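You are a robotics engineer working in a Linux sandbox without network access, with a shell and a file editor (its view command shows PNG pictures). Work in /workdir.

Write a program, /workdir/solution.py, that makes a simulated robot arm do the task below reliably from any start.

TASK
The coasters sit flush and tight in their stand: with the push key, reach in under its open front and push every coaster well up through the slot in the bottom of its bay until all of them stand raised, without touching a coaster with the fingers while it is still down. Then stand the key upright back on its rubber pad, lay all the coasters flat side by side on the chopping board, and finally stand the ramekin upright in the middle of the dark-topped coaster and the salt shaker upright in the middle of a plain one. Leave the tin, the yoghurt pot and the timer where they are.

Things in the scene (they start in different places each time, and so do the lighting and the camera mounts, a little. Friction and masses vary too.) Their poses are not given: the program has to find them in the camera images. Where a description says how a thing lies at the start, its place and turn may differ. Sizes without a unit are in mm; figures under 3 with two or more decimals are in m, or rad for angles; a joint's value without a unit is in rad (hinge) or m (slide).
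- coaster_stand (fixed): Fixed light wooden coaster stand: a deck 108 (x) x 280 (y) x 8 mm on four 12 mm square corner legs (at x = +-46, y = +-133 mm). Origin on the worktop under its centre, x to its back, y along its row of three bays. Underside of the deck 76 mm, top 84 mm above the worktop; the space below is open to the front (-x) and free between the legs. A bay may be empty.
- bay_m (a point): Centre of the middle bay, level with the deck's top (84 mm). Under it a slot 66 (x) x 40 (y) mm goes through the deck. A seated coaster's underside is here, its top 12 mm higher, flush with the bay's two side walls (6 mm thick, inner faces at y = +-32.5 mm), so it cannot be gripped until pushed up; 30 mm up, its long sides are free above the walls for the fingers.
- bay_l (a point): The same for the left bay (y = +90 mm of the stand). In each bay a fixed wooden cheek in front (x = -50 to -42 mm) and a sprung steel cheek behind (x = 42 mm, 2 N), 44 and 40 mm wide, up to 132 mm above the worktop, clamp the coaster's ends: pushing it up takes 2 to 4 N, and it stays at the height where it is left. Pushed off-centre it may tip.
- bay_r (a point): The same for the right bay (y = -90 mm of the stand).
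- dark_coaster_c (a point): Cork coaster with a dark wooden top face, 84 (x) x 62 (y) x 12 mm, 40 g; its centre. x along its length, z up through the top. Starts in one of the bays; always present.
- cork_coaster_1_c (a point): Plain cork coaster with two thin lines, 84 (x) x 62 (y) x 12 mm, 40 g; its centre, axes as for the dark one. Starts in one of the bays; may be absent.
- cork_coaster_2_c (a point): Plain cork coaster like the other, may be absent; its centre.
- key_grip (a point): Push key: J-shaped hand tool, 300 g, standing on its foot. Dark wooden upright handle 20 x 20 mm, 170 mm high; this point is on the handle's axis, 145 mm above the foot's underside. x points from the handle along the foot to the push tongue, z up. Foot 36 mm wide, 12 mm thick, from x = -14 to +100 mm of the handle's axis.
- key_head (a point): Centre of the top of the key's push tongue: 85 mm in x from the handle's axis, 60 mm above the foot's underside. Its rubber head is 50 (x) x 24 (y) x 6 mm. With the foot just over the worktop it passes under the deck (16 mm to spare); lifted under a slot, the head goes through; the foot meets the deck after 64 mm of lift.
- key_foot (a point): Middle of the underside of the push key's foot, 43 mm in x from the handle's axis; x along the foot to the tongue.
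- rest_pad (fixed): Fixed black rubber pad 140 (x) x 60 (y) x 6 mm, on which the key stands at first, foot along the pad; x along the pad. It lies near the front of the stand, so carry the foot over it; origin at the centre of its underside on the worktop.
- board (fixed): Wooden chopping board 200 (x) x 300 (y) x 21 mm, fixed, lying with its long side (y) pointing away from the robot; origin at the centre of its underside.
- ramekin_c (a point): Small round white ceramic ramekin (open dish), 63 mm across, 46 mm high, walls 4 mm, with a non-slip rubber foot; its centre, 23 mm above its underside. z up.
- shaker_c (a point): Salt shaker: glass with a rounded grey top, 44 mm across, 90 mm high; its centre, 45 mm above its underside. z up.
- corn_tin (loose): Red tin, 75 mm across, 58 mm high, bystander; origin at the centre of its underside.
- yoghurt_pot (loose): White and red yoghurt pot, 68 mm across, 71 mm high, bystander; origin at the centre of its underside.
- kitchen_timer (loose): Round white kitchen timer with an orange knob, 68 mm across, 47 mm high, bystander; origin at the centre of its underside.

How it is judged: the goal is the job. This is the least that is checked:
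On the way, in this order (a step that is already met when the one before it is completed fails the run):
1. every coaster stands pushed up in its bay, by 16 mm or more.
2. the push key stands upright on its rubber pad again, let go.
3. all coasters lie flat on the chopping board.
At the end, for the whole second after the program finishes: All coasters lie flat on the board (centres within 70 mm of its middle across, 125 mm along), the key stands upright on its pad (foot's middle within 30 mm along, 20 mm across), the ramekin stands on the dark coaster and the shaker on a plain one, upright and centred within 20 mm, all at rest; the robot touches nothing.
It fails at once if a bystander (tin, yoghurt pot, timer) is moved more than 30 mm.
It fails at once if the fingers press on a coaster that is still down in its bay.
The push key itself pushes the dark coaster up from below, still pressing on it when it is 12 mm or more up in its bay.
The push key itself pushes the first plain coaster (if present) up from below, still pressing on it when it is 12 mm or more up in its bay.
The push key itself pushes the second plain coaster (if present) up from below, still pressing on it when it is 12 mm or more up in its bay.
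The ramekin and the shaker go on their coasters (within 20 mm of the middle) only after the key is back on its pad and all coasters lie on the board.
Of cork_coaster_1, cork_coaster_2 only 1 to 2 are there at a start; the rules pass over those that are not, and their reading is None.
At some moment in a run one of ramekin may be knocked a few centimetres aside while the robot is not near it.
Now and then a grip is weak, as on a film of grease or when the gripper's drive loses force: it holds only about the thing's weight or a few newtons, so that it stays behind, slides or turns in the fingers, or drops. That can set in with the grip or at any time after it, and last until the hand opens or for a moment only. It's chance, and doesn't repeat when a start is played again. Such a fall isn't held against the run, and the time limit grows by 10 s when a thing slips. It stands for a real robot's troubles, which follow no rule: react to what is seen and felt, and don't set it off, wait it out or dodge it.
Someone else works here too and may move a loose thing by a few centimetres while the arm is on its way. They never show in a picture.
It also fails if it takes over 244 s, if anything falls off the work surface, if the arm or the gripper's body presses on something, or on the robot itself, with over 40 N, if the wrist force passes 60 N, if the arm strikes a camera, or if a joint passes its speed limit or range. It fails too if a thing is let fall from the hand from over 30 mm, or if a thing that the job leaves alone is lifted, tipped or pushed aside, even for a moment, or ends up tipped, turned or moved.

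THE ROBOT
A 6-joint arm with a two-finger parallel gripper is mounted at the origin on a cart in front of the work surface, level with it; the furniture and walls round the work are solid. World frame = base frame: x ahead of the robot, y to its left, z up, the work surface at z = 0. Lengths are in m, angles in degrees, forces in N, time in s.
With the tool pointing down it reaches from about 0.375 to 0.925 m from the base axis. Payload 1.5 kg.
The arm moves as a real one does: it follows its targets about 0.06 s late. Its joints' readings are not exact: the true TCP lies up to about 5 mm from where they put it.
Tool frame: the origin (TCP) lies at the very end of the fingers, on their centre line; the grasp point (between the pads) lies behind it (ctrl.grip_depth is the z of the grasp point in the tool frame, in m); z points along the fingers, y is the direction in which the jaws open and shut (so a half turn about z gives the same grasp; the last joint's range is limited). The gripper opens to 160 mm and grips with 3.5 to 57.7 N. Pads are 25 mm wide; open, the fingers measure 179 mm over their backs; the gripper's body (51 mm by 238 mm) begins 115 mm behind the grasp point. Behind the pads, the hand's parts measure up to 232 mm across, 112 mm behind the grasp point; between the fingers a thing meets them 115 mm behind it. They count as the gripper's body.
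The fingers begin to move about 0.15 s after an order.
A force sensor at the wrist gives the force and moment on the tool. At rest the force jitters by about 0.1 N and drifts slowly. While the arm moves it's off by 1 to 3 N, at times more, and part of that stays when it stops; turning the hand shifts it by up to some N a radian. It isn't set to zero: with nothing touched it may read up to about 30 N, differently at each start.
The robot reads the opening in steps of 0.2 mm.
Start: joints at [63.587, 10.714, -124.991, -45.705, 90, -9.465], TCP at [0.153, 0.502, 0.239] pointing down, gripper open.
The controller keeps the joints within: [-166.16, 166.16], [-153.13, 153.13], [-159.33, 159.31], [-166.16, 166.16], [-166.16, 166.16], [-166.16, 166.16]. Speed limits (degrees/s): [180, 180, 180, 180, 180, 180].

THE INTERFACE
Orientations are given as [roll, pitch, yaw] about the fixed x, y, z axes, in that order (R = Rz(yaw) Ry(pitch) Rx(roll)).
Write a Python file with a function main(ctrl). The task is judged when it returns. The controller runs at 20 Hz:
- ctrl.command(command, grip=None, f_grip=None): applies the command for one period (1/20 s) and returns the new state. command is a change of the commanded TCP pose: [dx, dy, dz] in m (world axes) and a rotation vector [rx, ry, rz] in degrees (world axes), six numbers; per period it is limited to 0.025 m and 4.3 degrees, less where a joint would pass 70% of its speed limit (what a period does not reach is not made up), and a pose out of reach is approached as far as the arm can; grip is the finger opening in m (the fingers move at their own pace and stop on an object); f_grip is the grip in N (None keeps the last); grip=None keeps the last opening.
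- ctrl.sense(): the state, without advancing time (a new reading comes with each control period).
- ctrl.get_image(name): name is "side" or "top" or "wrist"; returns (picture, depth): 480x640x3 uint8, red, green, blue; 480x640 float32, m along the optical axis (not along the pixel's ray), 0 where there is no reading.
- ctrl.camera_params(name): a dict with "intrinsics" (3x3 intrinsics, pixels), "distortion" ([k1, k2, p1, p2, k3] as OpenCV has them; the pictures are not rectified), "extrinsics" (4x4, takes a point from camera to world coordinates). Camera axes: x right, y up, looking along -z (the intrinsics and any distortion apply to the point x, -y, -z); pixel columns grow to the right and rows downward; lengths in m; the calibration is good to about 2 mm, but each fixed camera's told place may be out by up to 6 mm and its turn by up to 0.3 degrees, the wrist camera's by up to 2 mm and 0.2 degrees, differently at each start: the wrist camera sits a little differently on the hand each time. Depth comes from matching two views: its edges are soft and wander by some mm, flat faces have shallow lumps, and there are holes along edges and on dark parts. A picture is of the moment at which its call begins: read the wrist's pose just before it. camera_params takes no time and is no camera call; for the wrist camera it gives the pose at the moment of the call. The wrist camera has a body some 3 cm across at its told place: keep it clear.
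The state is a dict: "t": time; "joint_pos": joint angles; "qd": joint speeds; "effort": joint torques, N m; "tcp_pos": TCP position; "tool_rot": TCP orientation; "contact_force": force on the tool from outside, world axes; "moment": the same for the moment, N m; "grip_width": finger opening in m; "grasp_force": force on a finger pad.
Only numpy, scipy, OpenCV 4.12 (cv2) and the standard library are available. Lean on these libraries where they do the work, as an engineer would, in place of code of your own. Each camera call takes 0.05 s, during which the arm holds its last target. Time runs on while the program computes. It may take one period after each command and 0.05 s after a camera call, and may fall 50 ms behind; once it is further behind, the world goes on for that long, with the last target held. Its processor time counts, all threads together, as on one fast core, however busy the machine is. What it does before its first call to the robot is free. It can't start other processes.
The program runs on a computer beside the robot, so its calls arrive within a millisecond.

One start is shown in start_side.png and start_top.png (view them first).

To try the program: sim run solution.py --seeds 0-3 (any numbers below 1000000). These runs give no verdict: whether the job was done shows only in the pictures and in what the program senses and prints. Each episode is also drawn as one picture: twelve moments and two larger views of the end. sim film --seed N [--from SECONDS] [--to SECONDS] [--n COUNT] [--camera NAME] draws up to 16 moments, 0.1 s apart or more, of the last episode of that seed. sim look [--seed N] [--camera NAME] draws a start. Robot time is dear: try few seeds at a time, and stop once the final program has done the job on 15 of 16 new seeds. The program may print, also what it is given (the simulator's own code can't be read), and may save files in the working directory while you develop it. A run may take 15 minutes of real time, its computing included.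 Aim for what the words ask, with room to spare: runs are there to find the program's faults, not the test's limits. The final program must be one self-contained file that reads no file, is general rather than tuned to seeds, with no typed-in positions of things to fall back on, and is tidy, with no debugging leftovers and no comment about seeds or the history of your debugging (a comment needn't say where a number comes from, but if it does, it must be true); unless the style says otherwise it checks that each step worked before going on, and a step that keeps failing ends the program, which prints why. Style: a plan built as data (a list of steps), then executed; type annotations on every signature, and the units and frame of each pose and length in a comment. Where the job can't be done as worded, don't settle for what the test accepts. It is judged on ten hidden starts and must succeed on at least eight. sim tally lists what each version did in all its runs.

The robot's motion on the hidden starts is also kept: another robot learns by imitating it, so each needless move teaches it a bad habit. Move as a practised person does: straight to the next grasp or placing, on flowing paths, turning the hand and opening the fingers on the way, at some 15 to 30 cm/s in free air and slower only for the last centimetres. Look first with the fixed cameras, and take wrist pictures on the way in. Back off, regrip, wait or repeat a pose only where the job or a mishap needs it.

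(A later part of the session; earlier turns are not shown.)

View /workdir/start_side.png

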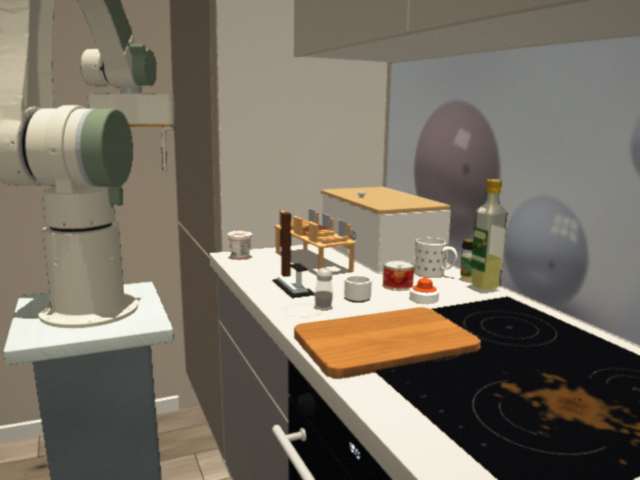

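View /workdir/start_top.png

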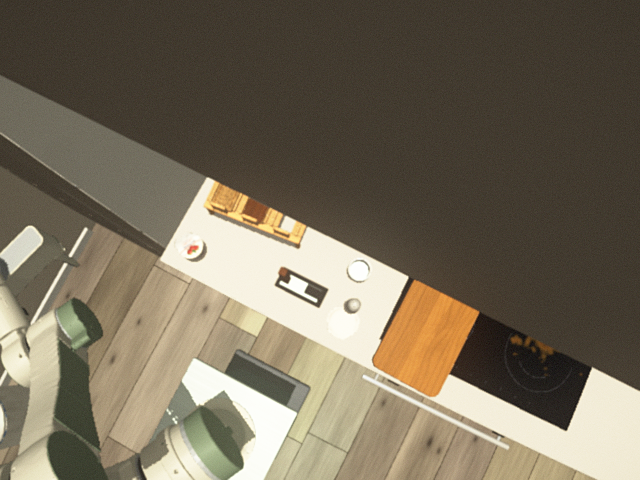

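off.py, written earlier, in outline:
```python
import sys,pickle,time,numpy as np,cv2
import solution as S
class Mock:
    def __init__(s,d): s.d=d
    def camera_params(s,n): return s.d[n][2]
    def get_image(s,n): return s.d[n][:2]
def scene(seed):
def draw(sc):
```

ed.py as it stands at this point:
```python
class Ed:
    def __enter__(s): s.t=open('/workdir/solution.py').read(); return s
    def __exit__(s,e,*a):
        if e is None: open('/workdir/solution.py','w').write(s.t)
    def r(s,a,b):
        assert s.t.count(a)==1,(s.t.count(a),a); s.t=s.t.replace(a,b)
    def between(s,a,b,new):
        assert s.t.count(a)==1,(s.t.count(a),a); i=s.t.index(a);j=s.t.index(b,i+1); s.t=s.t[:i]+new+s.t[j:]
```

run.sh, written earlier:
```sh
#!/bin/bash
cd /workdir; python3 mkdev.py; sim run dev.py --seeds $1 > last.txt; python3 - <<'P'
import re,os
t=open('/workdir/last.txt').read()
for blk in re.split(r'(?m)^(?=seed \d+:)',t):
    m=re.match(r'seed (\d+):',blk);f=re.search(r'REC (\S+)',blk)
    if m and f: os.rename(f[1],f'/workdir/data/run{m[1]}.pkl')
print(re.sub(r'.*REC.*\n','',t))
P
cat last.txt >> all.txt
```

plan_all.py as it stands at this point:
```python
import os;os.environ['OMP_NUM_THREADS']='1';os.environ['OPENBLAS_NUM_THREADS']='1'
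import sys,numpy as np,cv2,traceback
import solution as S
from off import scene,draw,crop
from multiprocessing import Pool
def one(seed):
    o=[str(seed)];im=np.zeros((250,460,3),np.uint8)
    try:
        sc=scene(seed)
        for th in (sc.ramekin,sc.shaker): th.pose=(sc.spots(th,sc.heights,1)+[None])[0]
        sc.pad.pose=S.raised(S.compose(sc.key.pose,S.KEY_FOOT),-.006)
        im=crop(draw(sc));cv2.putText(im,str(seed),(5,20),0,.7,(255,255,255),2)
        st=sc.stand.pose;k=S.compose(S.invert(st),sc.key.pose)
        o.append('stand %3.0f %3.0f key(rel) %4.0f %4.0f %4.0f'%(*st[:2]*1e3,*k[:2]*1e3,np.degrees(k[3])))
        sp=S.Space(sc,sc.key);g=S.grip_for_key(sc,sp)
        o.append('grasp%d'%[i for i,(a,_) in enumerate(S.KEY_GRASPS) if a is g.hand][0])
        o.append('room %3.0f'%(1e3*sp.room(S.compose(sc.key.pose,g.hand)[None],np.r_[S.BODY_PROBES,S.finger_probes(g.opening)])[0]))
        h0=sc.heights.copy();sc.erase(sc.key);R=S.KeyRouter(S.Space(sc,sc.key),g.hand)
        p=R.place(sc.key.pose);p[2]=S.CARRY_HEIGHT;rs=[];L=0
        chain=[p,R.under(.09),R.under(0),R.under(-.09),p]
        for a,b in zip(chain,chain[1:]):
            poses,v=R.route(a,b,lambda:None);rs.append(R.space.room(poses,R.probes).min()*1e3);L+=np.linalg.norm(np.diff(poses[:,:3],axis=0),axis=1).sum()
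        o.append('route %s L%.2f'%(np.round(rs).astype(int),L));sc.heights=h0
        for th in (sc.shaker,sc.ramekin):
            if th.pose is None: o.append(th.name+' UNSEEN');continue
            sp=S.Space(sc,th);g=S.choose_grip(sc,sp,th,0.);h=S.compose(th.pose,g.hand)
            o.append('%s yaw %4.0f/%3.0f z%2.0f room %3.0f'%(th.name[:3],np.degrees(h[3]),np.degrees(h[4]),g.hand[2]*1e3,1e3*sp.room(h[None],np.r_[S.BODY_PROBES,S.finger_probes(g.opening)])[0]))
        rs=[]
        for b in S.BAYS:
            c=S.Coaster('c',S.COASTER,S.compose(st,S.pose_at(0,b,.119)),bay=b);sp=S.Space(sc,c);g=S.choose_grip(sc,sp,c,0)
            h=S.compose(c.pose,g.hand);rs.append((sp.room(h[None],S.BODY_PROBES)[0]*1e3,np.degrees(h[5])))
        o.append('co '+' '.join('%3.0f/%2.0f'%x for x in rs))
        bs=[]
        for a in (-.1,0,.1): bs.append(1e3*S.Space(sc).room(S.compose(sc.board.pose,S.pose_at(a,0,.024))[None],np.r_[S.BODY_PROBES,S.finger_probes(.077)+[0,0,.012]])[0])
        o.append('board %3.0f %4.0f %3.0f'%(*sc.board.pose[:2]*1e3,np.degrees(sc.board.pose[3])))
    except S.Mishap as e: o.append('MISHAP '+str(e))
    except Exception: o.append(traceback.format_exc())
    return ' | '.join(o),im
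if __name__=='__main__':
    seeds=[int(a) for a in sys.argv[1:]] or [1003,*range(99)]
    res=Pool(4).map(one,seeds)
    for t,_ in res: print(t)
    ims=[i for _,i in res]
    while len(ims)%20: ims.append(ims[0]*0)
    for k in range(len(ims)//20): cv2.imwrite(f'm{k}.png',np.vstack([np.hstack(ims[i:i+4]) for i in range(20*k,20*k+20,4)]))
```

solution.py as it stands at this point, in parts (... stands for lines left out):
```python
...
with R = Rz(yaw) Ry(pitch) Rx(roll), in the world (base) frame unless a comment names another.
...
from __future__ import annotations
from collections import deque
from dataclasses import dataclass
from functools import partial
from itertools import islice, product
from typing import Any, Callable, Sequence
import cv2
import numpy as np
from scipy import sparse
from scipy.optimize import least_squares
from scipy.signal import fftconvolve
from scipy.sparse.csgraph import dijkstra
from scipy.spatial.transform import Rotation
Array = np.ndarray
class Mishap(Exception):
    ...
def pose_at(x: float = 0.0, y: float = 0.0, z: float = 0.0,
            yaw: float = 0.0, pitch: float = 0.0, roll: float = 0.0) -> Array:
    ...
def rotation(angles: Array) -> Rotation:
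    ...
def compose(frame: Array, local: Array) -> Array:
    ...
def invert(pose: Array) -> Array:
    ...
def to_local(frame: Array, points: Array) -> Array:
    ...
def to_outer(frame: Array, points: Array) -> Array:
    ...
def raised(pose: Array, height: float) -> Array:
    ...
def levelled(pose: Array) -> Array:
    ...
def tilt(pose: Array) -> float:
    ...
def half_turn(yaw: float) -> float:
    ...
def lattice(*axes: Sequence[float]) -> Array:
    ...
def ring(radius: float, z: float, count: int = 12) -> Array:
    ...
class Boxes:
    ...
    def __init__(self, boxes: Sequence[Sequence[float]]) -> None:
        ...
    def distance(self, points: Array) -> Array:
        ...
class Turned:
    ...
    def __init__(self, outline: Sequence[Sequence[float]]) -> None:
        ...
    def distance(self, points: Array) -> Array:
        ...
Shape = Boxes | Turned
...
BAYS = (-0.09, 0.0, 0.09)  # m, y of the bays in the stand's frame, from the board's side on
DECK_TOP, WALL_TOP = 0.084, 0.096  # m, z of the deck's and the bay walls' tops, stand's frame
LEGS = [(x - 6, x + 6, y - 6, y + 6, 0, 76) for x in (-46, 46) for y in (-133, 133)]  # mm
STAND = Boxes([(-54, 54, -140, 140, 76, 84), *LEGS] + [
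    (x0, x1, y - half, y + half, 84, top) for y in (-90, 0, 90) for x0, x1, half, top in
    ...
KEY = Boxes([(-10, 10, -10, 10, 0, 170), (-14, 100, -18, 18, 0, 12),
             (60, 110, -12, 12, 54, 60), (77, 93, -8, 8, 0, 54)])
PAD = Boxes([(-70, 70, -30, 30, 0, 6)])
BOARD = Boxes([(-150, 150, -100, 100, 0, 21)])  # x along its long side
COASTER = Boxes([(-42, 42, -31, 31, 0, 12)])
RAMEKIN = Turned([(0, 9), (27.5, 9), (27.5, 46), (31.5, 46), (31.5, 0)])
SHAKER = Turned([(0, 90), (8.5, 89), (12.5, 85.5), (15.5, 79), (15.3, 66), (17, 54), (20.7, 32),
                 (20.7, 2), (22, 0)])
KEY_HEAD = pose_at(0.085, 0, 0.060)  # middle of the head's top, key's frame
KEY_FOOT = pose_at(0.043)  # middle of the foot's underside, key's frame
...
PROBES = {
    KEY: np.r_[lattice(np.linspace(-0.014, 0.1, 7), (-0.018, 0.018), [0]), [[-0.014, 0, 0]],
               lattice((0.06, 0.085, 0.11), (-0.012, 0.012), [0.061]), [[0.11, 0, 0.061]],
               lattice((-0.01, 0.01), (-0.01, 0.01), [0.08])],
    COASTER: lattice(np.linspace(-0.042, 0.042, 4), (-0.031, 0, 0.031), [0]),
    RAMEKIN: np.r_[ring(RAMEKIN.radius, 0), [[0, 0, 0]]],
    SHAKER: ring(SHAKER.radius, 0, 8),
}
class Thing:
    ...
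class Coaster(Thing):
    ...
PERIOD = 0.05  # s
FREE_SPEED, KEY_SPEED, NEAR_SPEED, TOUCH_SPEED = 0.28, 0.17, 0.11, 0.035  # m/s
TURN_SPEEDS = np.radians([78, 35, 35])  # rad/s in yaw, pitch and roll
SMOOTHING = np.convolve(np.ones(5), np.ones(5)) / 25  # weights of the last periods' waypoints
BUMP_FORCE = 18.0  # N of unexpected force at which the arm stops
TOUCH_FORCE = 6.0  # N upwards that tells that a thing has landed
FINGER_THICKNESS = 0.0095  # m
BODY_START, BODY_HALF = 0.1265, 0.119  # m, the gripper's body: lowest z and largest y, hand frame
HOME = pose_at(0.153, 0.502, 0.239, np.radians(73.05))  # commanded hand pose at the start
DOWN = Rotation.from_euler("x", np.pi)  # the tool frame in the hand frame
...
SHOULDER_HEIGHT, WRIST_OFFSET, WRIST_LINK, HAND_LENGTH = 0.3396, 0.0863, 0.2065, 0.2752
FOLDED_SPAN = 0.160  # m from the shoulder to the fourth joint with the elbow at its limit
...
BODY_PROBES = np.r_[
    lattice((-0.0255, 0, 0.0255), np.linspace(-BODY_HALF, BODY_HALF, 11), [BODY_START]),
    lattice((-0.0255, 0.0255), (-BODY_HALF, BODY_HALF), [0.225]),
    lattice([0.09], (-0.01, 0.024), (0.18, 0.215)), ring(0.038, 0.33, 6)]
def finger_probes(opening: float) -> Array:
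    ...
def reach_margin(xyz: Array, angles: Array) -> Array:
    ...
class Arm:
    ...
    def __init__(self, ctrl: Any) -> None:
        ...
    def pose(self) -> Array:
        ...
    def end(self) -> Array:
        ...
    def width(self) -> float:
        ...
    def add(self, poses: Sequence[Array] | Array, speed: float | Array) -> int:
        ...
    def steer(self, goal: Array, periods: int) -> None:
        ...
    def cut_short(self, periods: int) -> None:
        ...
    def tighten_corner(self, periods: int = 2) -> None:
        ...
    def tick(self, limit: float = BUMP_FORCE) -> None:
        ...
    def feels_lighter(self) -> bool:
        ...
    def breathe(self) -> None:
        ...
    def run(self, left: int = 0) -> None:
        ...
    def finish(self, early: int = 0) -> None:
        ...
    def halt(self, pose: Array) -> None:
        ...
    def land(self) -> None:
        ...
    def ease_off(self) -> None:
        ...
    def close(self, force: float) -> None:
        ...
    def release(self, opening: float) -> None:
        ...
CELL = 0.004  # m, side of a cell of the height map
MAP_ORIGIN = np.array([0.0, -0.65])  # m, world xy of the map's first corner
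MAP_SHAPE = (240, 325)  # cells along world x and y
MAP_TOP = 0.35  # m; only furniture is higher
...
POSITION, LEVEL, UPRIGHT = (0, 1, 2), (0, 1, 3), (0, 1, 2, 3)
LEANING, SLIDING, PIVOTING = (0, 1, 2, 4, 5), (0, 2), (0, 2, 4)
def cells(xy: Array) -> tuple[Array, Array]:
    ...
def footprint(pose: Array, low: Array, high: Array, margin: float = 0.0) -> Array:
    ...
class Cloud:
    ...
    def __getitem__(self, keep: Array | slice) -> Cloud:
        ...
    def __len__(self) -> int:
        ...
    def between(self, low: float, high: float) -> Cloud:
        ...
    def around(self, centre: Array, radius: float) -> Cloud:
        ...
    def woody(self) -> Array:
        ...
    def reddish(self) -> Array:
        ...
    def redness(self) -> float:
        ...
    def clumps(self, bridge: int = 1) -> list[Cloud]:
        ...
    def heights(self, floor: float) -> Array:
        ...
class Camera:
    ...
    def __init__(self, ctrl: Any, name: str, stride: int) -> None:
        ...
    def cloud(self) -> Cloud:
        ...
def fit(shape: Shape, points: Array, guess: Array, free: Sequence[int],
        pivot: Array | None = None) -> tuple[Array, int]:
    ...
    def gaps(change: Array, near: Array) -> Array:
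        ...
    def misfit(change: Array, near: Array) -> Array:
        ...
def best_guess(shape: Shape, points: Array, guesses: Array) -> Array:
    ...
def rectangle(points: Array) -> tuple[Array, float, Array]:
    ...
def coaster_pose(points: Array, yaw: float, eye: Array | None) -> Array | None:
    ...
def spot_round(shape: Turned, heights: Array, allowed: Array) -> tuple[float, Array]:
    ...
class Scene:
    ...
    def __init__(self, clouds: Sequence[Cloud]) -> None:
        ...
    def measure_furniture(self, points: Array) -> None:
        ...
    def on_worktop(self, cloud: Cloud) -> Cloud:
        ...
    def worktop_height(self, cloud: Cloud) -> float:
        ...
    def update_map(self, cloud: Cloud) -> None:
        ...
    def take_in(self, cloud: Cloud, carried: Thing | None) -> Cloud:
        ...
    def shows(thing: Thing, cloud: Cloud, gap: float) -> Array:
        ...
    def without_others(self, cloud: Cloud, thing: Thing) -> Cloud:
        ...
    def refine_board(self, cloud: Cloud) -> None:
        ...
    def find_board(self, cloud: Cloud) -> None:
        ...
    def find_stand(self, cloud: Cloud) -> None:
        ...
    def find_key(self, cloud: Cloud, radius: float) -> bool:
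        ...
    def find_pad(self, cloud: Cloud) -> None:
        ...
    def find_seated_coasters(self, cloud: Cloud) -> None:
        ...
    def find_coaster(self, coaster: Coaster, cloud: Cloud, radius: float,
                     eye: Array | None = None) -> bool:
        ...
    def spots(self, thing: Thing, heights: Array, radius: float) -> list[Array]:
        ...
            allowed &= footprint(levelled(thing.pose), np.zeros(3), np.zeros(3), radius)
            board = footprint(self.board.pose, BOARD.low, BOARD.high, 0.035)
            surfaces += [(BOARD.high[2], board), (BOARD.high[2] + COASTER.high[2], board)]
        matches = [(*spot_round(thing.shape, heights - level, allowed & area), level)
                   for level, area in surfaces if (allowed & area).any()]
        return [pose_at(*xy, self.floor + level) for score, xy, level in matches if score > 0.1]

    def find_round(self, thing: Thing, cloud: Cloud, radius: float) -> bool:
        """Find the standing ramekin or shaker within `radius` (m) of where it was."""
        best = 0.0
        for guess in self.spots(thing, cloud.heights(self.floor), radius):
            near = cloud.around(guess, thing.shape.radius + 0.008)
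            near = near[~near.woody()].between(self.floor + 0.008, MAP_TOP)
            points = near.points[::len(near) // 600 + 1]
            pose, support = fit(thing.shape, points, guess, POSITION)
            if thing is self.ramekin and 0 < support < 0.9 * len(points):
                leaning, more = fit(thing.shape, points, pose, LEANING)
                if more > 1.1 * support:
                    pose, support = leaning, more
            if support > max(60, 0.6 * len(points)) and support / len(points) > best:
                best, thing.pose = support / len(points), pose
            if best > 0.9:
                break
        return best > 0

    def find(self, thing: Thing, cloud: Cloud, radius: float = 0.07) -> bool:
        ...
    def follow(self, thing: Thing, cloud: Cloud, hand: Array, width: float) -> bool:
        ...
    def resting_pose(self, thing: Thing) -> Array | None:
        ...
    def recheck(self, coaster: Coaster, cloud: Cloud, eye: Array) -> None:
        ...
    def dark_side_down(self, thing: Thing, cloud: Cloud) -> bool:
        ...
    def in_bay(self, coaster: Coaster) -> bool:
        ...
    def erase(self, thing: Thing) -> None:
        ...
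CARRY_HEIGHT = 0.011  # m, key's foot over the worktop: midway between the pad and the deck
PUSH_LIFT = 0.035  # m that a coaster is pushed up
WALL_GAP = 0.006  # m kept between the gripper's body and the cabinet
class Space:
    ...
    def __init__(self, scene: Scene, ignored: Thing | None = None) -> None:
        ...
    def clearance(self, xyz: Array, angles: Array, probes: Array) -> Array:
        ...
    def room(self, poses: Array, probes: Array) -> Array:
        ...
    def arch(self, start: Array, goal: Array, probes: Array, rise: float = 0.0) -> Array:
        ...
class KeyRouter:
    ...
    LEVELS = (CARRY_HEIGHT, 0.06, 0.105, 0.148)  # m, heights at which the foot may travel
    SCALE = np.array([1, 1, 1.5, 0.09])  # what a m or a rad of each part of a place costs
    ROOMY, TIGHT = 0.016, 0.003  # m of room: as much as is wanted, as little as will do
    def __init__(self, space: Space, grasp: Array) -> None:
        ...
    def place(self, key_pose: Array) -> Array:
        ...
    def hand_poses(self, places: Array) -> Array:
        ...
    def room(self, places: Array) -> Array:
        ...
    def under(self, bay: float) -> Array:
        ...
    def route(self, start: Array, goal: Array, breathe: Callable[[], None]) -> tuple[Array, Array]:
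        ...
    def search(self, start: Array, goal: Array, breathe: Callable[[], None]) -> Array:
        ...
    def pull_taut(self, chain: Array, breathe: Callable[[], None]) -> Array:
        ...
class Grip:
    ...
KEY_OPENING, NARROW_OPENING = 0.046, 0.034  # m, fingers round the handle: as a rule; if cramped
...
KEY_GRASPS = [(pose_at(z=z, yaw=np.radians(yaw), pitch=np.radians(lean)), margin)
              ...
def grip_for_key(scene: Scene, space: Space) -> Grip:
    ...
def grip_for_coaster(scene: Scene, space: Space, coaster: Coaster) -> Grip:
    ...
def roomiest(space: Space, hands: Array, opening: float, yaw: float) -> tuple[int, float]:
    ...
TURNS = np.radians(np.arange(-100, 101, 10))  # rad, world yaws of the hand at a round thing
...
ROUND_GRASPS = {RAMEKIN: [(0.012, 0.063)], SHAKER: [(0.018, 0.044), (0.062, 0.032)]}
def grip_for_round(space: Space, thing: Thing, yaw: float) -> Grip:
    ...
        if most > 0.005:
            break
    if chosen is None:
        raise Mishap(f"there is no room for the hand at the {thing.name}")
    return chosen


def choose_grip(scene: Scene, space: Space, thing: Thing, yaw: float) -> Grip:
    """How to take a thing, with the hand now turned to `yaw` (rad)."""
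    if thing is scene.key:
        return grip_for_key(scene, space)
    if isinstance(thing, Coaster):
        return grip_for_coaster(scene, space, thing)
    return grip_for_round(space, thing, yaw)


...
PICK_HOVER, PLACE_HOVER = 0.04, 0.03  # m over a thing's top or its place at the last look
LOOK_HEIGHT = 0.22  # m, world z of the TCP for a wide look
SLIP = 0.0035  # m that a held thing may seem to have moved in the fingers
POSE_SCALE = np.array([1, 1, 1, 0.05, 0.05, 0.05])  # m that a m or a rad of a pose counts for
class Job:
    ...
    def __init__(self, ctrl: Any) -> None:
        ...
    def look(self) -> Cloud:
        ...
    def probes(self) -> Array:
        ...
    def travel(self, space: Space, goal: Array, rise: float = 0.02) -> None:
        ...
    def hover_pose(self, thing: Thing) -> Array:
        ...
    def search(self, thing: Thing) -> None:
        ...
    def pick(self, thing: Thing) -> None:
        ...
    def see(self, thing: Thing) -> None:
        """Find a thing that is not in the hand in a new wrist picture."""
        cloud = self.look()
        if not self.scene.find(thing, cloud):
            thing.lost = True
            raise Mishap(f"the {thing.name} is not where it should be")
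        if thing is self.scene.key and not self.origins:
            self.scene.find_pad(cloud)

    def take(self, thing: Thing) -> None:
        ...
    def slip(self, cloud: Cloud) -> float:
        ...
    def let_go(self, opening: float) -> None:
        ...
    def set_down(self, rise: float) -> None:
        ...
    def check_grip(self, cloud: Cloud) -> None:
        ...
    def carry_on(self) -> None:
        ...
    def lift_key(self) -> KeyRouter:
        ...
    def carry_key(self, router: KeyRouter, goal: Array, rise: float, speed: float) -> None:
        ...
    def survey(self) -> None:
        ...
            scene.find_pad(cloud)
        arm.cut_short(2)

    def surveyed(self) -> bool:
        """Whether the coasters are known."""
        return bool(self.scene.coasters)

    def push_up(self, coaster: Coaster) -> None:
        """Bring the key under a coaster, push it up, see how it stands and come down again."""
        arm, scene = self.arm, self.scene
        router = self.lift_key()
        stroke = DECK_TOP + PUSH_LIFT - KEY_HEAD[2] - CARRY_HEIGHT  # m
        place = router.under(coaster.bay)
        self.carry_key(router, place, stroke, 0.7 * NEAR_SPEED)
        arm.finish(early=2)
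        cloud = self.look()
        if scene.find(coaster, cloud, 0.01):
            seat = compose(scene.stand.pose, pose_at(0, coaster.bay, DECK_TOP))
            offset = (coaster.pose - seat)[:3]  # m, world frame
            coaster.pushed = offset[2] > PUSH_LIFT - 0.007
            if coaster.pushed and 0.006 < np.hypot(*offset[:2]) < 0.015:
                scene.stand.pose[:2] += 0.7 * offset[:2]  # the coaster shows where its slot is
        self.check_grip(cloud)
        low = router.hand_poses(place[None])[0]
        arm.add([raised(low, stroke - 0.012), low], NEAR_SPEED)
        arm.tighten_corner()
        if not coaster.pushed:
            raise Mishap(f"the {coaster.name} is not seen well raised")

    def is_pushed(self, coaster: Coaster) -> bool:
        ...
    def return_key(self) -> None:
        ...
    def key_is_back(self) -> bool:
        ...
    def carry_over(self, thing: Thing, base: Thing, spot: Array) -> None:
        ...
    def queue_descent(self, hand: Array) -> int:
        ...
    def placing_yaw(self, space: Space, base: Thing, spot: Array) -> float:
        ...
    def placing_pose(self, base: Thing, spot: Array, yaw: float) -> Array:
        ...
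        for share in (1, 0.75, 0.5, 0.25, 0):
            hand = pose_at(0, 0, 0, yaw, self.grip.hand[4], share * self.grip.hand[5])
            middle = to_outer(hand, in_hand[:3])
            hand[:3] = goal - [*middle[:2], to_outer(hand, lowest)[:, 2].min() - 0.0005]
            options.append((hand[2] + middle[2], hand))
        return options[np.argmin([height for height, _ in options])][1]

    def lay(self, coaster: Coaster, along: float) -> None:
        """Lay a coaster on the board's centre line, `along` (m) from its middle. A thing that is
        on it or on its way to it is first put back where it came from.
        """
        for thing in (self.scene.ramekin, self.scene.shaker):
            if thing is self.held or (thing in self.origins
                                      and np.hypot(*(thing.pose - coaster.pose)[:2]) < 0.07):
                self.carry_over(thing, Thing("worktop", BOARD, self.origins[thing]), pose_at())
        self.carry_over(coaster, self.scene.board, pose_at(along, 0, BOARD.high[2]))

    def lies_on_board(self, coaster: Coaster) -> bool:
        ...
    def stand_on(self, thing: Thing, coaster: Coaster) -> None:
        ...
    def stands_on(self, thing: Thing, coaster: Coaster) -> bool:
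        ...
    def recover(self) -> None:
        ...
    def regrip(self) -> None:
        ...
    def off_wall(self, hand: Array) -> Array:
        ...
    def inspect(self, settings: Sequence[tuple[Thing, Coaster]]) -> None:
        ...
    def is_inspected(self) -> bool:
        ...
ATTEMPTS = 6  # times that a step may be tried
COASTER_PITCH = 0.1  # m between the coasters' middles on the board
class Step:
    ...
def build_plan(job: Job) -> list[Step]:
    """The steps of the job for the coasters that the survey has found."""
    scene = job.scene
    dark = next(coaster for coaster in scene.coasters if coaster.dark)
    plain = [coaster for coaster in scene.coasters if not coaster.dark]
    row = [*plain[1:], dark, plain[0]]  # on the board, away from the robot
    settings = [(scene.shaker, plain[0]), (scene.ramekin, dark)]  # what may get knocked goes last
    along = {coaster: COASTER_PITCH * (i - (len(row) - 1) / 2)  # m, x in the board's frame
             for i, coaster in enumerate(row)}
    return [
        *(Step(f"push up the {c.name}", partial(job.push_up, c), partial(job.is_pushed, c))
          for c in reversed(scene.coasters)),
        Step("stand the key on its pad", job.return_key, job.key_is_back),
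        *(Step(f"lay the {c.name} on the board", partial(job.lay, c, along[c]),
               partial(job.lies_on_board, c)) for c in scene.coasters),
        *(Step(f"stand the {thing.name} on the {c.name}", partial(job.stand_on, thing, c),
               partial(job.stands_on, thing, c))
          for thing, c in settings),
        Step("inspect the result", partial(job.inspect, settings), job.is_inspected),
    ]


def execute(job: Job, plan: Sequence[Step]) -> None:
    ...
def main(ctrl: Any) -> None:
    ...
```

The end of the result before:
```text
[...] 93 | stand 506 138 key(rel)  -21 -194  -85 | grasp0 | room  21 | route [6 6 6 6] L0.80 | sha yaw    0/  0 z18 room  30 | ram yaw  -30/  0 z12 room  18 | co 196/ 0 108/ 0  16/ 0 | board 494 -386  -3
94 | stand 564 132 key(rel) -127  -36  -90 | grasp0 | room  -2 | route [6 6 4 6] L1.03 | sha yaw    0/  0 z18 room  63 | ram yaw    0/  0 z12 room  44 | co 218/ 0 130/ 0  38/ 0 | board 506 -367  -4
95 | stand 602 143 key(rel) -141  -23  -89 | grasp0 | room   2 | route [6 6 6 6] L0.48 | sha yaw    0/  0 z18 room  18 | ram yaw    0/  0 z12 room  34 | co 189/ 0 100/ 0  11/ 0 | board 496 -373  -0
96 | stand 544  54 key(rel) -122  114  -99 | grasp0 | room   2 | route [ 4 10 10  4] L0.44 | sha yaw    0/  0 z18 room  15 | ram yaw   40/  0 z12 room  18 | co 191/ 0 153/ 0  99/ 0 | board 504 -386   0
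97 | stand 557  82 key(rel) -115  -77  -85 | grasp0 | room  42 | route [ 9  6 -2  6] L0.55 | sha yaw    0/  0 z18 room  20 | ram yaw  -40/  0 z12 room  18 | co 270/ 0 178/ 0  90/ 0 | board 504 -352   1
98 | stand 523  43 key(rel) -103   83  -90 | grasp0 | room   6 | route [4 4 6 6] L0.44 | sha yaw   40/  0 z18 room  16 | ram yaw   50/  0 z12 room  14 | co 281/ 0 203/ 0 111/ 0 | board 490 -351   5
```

```bash
cd /workdir && cat > t12.py <<'E'
import sys,numpy as np,cv2
import solution as S
from off import scene,draw
ims=[]
for seed in sys.argv[1:]:
    sc=scene(seed);h=draw(sc);r,c=S.cells(sc.stand.pose[:2])
    im=cv2.resize(h[2*r-110:2*r+40,2*c-130:2*c+110][::-1,::-1],None,fx=2,fy=2,interpolation=0);cv2.putText(im,seed,(5,20),0,.7,(255,255,255),2);ims.append(im)
cv2.imwrite('m.png',np.vstack([np.hstack(ims[i:i+4]) for i in range(0,len(ims),4)]))
E
python3 t12.py 18 19 22 28 48 53 67 71 74 79 80 83 41 56 66 9
```

View /workdir/m.png

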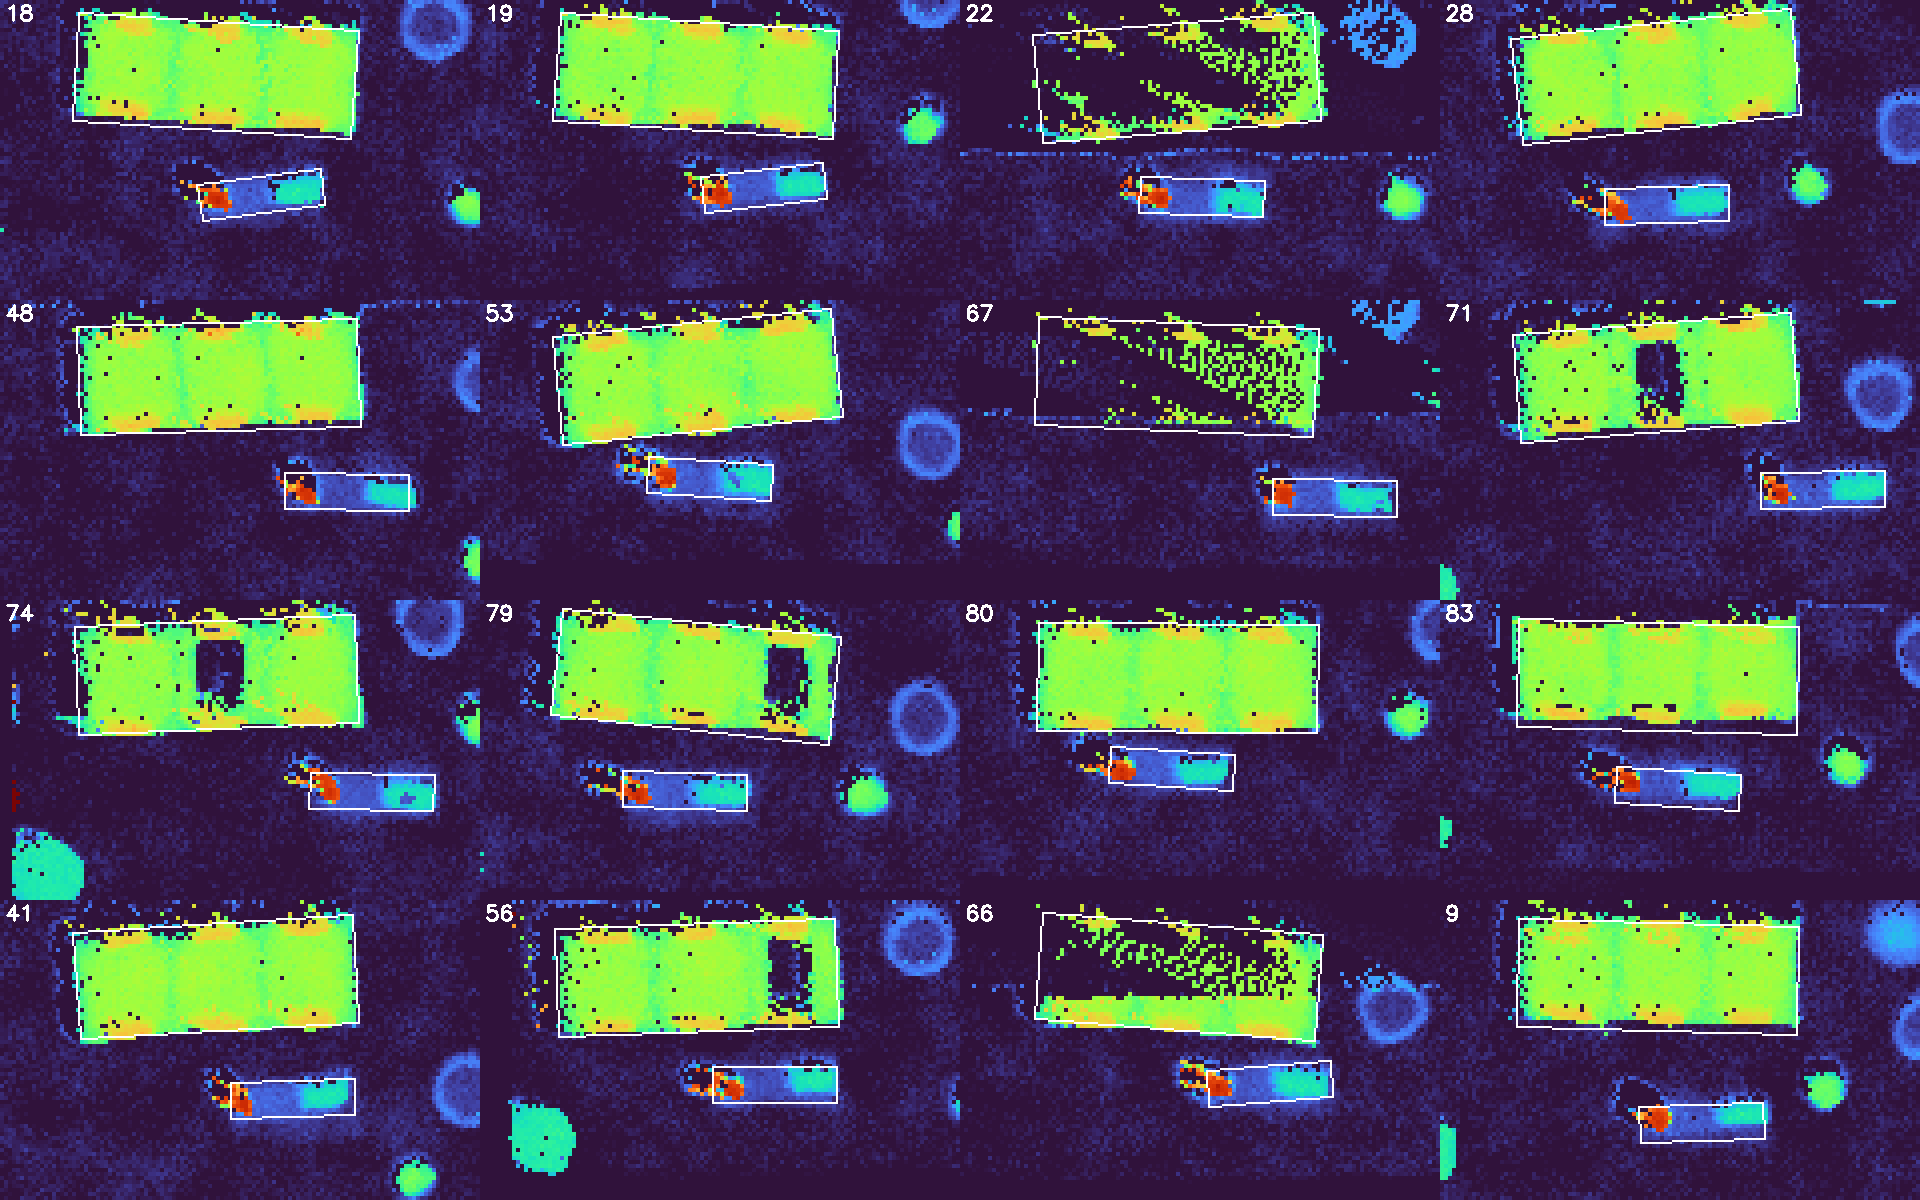

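```bash
cd /workdir && python3 - <<'E'
import sys;sys.path.insert(0,'/workdir')
from ed import Ed
with Ed() as e:
    e.r('''        self.find_stand(both[~self.shows(self.key, both, 0.012)])
''','''        self.find_stand(both[~self.shows(self.key, both, 0.012)])
        # The thin handle trails false points; the wrist camera will map the ground round it.
        self.heights[footprint(self.key.pose, np.zeros(3), np.zeros(3), 0.06)] = 0
''')
    e.r('''        tops = np.where(scene.heights > 0.014, scene.heights, -1.0)  # m over the worktop
''','''        high = scene.heights > 0.014
        speck = cv2.blur(high.astype(np.float32), (5, 5)) < 0.18
        tops = np.where(high & ~speck, scene.heights, -1.0)  # m over the worktop
''')
E
python3 plan_all.py > pa.txt; python3 - <<'E'
import re
for l in open('/workdir/pa.txt'):
    m=re.search(r'route \[(.*?)\] L(\S+)',l);k=re.search(r'key\(rel\)\s+(\S+)\s+(\S+)',l)
    bad='MISHAP' in l or 'UNSEEN' in l or '-2' in m[1] or re.search(r'room\s+-',l) or (float(m[2])>0.75 and int(k[1])<-80 and int(k[2])>-140) or 'z62' in l or '/ 20 z' in l or '/-20' in l
    if bad: print(l[:200].rstrip())
E
```

```text
1003 | stand 447 128 key(rel)   86 -186  -84 | grasp4 | room  20 | route [10 14 15 10] L1.10 | sha yaw   60/  0 z62 room  14 | ram yaw    0/  0 z12 room  40 | co 145/ 0 116/ 0  22/ 0 | board 498 -354
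20 | stand 491 143 key(rel)  -73 -214  -95 | grasp0 | room  43 | route [ 6  6  6 10] L0.77 | sha yaw    0/  0 z62 room  30 | ram yaw    0/  0 z12 room  18 | co 205/ 0 114/ 0  26/ 0 | board 504 -371
37 | stand 587  86 key(rel) -100    6  -97 | grasp0 | room  26 | route [6 6 6 6] L0.37 | sha yaw    0/  0 z18 room  58 | ramekin UNSEEN | co 245/ 0 168/ 0  76/ 0 | board 495 -383  -3
46 | stand 605 172 key(rel) -143  -38  -92 | grasp0 | room  74 | route [ 6  6 10 10] L0.40 | sha yaw    0/  0 z18 room  23 | ram yaw  -70/ 20 z12 room   4 | co 171/ 0  90/ 0  10/ 3 | board 508 -362
56 | stand 542 180 key(rel) -108  -27  -92 | grasp0 | room  39 | route [ 6  6  7 10] L0.40 | sha yaw    0/  0 z18 room  53 | ram yaw  -10/ 20 z12 room  10 | co 164/ 0  78/ 0  14/ 9 | board 502 -361
64 | stand 598  87 key(rel) -178   47  -78 | grasp0 | room  91 | route [ 6  6 -2 -2] L0.54 | sha yaw    0/  0 z18 room  29 | ram yaw    0/  0 z12 room  14 | co 235/ 0 152/ 0  62/ 0 | board 500 -351
67 | stand 542  53 key(rel) -116 -116  -88 | grasp0 | room  46 | route [6 6 6 6] L0.55 | sha yaw  -60/  0 z18 room  15 | ram yaw   50/-20 z12 room  10 | co 277/ 0 187/ 0  96/ 0 | board 503 -385  -0
68 | stand 532 180 key(rel)  -92 -198  -90 | grasp0 | room  35 | route [10 10  6  6] L0.71 | sha yaw  -70/  0 z18 room  14 | ramekin UNSEEN | co 167/ 0  76/ 0  10/ 6 | board 497 -383   0
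74 | stand 576 164 key(rel) -120 -102  -93 | grasp0 | room  46 | route [6 6 6 6] L0.52 | sha yaw    0/  0 z18 room  41 | ram yaw   50/-20 z12 room   6 | co 174/ 0  86/ 0   7/ 3 | board 508 -367  -6
76 | stand 599 196 key(rel) -134 -133  -96 | grasp1 | room  66 | route [ 6  6  6 14] L0.56 | sha yaw  -20/  0 z18 room  15 | ramekin UNSEEN | co 130/ 0  42/ 0   2/15 | board 504 -350  -4
```

```bash
cd /workdir && python3 t12.py 64 46 74 37; ./run.sh 1003,64,46,37
```

View /workdir/m.png

```text
seed 1003: ran (42.87 s, 1.17 s of it while the program computed)
  peaks (forces smoothed over 0.04 s; joint_speed as a share of its limit): {'wrist_N': 9.8, 'joint_speed': 0.51}; upsets: ['ramekin was moved 34 mm at 3.5 s', 'ramekin knocked at 29.0 s']
  printed:
       0.0 s  survey the stand on the way to the key
       3.1 s  push up the dark coaster
       9.7 s  push up the plain coaster from bay 1
      12.0 s  stand the key on its pad
      17.1 s  lay the plain coaster from bay 1 on the board
      22.3 s  lay the dark coaster on the board
      28.8 s  stand the shaker on the plain coaster from bay 1
      34.5 s  stand the ramekin on the dark coaster
      40.5 s  inspect the result
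      41.2 s  done
seed 64: ran (18.63 s, 0.53 s of it while the program computed)
  peaks (forces smoothed over 0.04 s; joint_speed as a share of its limit): {'wrist_N': 4.88, 'joint_speed': 0.41}; upsets: ['ramekin was moved 25 mm at 2.7 s']
  printed:
       0.0 s  survey the stand on the way to the key
       2.5 s  push up the plain coaster from bay 3
       6.4 s  push up the dark coaster
       6.7 s  mishap: there is no clear way for the key
       9.6 s  push up the dark coaster
       9.8 s  mishap: there is no clear way for the key
      11.5 s  push up the dark coaster
      11.7 s  mishap: there is no clear way for the key
      13.3 s  push up the dark coaster
      13.5 s  mishap: there is no clear way for the key
      15.2 s  push up the dark coaster
      15.3 s  mishap: there is no clear way for the key
      17.1 s  push up the dark coaster
      17.2 s  mishap: there is no clear way for the key
    stopped: could not push up the dark coaster: there is no clear way for the key
seed 46: ran (39.13 s, 0.72 s of it while the program computed)
  peaks (forces smoothed over 0.04 s; joint_speed as a share of its limit): {'wrist_N': 6.1, 'joint_speed': 0.47}; upsets: ['ramekin knocked at 25.0 s']
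  printed:
       0.0 s  survey the stand on the way to the key
       2.6 s  push up the plain coaster from bay 2
       6.6 s  push up the dark coaster
       8.8 s  stand the key on its pad
      12.0 s  lay the dark coaster on the board
      17.6 s  lay the plain coaster from bay 2 on the board
      24.7 s  stand the shaker on the plain coaster from bay 2
      29.3 s  stand the ramekin on the dark coaster
      36.7 s  inspect the result
      37.5 s  done
seed 37: ran (46.31 s, 0.71 s of it while the program computed)
  peaks (forces smoothed over 0.04 s; joint_speed as a share of its limit): {'wrist_N': 7.03, 'joint_speed': 0.49}
  printed:
       0.0 s  survey the stand on the way to the key
       2.5 s  push up the plain coaster from bay 3
       6.8 s  push up the dark coaster
       9.0 s  push up the plain coaster from bay 1
      11.3 s  stand the key on its pad
      14.5 s  lay the plain coaster from bay 1 on the board
      19.9 s  lay the dark coaster on the board
      26.4 s  lay the plain coaster from bay 3 on the board
      33.7 s  stand the shaker on the plain coaster from bay 1
      38.8 s  stand the ramekin on the dark coaster
      43.8 s  inspect the result
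      44.6 s  done
seed 37 drawn, picture: /workdir/pics/film_145_37.png
seed 46 drawn, picture: /workdir/pics/film_145_46.png
seed 64 drawn, picture: /workdir/pics/film_145_64.png
seed 1003 drawn, picture: /workdir/pics/film_145_1003.png
4 run
```

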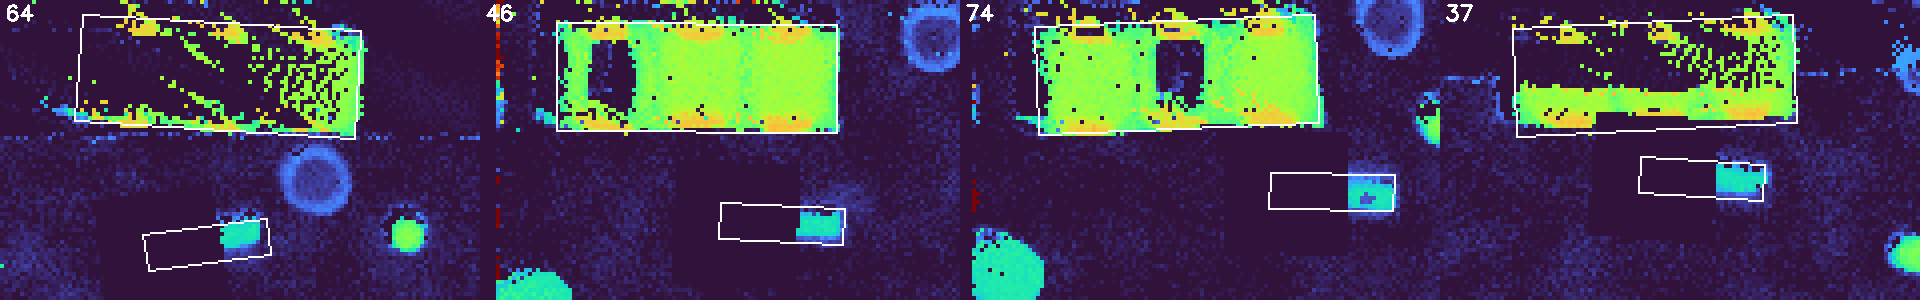

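```bash
cd /workdir && python3 - <<'E'
import sys;sys.path.insert(0,'/workdir')
from ed import Ed
with Ed() as e:
    e.r('''    def find_round(self, thing''','''    def blocker(self) -> Thing | None:
        """The ramekin or the shaker, if it stands where the key has yet to go under a bay."""
        lanes = np.zeros(MAP_SHAPE, bool)
        for coaster in self.coasters:
            if not coaster.pushed:
                key = compose(self.stand.pose, pose_at(-KEY_HEAD[0], coaster.bay))
                lanes |= footprint(key, KEY.low, KEY.high, 0.004)
        lanes &= ~(footprint(self.stand.pose, STAND.low, STAND.high, 0.012)
                   | footprint(self.key.pose, KEY.low, KEY.high, 0.012))
        if np.count_nonzero(self.heights[lanes] > 0.025) > 1:
            for thing in (self.ramekin, self.shaker):
                for pose in self.spots(thing, self.heights, 0.15)[:1]:
                    if (lanes & footprint(pose, thing.shape.low, thing.shape.high)).any():
                        thing.pose = pose
                        return thing
        return None

    def find_round(self, thing''')
    e.r('''def choose_grip(scene''','''def parking_spot(scene: Scene, thing: Thing) -> Array:
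    """The nearest roomy pose for a round thing on the worktop between the stand and the board."""
    spots = lattice(np.arange(scene.edge + 0.08, scene.cupboard[0] + 0.04, 0.01),
                    np.arange(scene.board.pose[1], scene.stand.pose[1] + STAND.low[1] - 0.04, 0.01),
                    [scene.floor], [0], [0], [0])
    room = Space(scene, thing).room(spots, lattice([0], [0], (0.01, 0.08))) - thing.shape.radius
    best = np.argmax(np.minimum(room, 0.035) - 0.05 * np.hypot(*(spots - thing.pose)[:, :2].T))
    if room[best] < 0.01:
        raise Mishap(f"there is no free place for the {thing.name}")
    return spots[best]


def choose_grip(scene''')
    e.r("        if thing is self.scene.key and not self.origins:","        if thing is self.scene.key and thing not in self.origins:")
    e.r('''    def push_up(self, coaster''','''    def clear_way(self) -> None:
        """Move what stands in the key's way aside, first putting the key down if it is in hand."""
        if self.held is self.scene.key:
            self.return_key()
        thing = self.held or self.scene.blocker()
        if thing is not None:
            self.park(thing, parking_spot(self.scene, thing))

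    def way_is_clear(self) -> bool:
        """Whether the key can get under every coaster that is still down."""
        if all(coaster.pushed for coaster in self.scene.coasters):
            return True
        return self.held in (None, self.scene.key) and self.scene.blocker() is None

    def push_up(self, coaster''')
    e.r('''    def lay(self, coaster''','''    def park(self, thing: Thing, pose: Array) -> None:
        """Stand the ramekin or the shaker at a pose on the worktop."""
        self.carry_over(thing, Thing("worktop", BOARD, pose), pose_at())

    def lay(self, coaster''')
    e.r('''                self.carry_over(thing, Thing("worktop", BOARD, self.origins[thing]), pose_at())
''','''                self.park(thing, self.origins[thing])
''')
    e.r('''    return [
        *(Step(f"push up''','''    return [
        Step("clear the key's way", job.clear_way, job.way_is_clear),
        *(Step(f"push up''')
s=open('plan_all.py').read()
s=s.replace("        sp=S.Space(sc,sc.key);g=","""        sc.coasters=[S.Coaster('c',S.COASTER,None,bay=b) for b in S.BAYS];bl=sc.blocker();o.append('BLOCK '+bl.name if bl else '');sc.coasters=[]
        if sc.ramekin.pose is not None:
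            ps=S.parking_spot(sc,sc.ramekin);o.append('park %3.0f %4.0f'%tuple(ps[:2]*1e3))
        sp=S.Space(sc,sc.key);g=""")
open('plan_all.py','w').write(s)
E
python3 plan_all.py > pa.txt; grep "BLOCK\|MISHAP\|Trace" pa.txt | cut -c1-220; ./run.sh 64,74,66
```

```text
64 | stand 598  87 key(rel) -178   47  -78 | BLOCK ramekin | park 533 -121 | grasp0 | room  91 | route [ 6  6 -2 -2] L0.54 | sha yaw    0/  0 z18 room  29 | ram yaw    0/  0 z12 room  14 | co 235/ 0 152/ 0  62/ 0 | board
seed 64: ran (29.06 s, 0.61 s of it while the program computed)
  peaks (forces smoothed over 0.04 s; joint_speed as a share of its limit): {'wrist_N': 7.27, 'joint_speed': 0.33}; upsets: ['ramekin was moved 25 mm at 2.7 s']
  printed:
       0.0 s  survey the stand on the way to the key
       2.5 s  clear the key's way
       7.7 s  push up the plain coaster from bay 3
       9.8 s  mishap: the key is not where it should be
      10.1 s  push up the plain coaster from bay 3
      12.8 s  mishap: the key is not where it should be
      13.1 s  push up the plain coaster from bay 3
      16.5 s  mishap: the key is not where it should be
      16.8 s  push up the plain coaster from bay 3
      20.2 s  mishap: the key is not where it should be
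      20.5 s  push up the plain coaster from bay 3
      23.9 s  mishap: the key is not where it should be
      24.2 s  push up the plain coaster from bay 3
      27.6 s  mishap: the key is not where it should be
    stopped: could not push up the plain coaster from bay 3: the key is not where it should be
seed 74: ran (40.33 s, 0.58 s of it while the program computed)
  peaks (forces smoothed over 0.04 s; joint_speed as a share of its limit): {'wrist_N': 8.29, 'joint_speed': 0.42}; upsets: ['ramekin knocked at 10.8 s']
  printed:
       0.0 s  survey the stand on the way to the key
       2.3 s  push up the plain coaster from bay 3
       7.0 s  push up the dark coaster
       9.8 s  stand the key on its pad
      13.1 s  lay the dark coaster on the board
      18.8 s  lay the plain coaster from bay 3 on the board
      26.5 s  stand the shaker on the plain coaster from bay 3
      31.8 s  stand the ramekin on the dark coaster
      37.8 s  inspect the result
      38.5 s  done
seed 66: ran (49.77 s, 1.07 s of it while the program computed)
  peaks (forces smoothed over 0.04 s; joint_speed as a share of its limit): {'wrist_N': 10.23, 'joint_speed': 0.48}; upsets: ['ramekin was moved 17 mm at 3.3 s']
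  printed:
       0.0 s  survey the stand on the way to the key
       2.7 s  push up the plain coaster from bay 3
       6.7 s  push up the plain coaster from bay 2
       9.0 s  push up the dark coaster
      10.5 s  mishap: the key has slipped in the fingers
      12.2 s  push up the dark coaster
      12.4 s  mishap: the grip on the key has gone slack
      14.1 s  push up the dark coaster
      15.4 s  stand the key on its pad
      18.5 s  lay the dark coaster on the board
      23.5 s  lay the plain coaster from bay 2 on the board
      29.9 s  lay the plain coaster from bay 3 on the board
      37.1 s  stand the shaker on the plain coaster from bay 2
      41.9 s  stand the ramekin on the dark coaster
      47.1 s  inspect the result
      47.9 s  done
seed 64 drawn, picture: /workdir/pics/film_148_64.png
seed 66 drawn, picture: /workdir/pics/film_148_66.png
seed 74 drawn, picture: /workdir/pics/film_148_74.png
3 run
```

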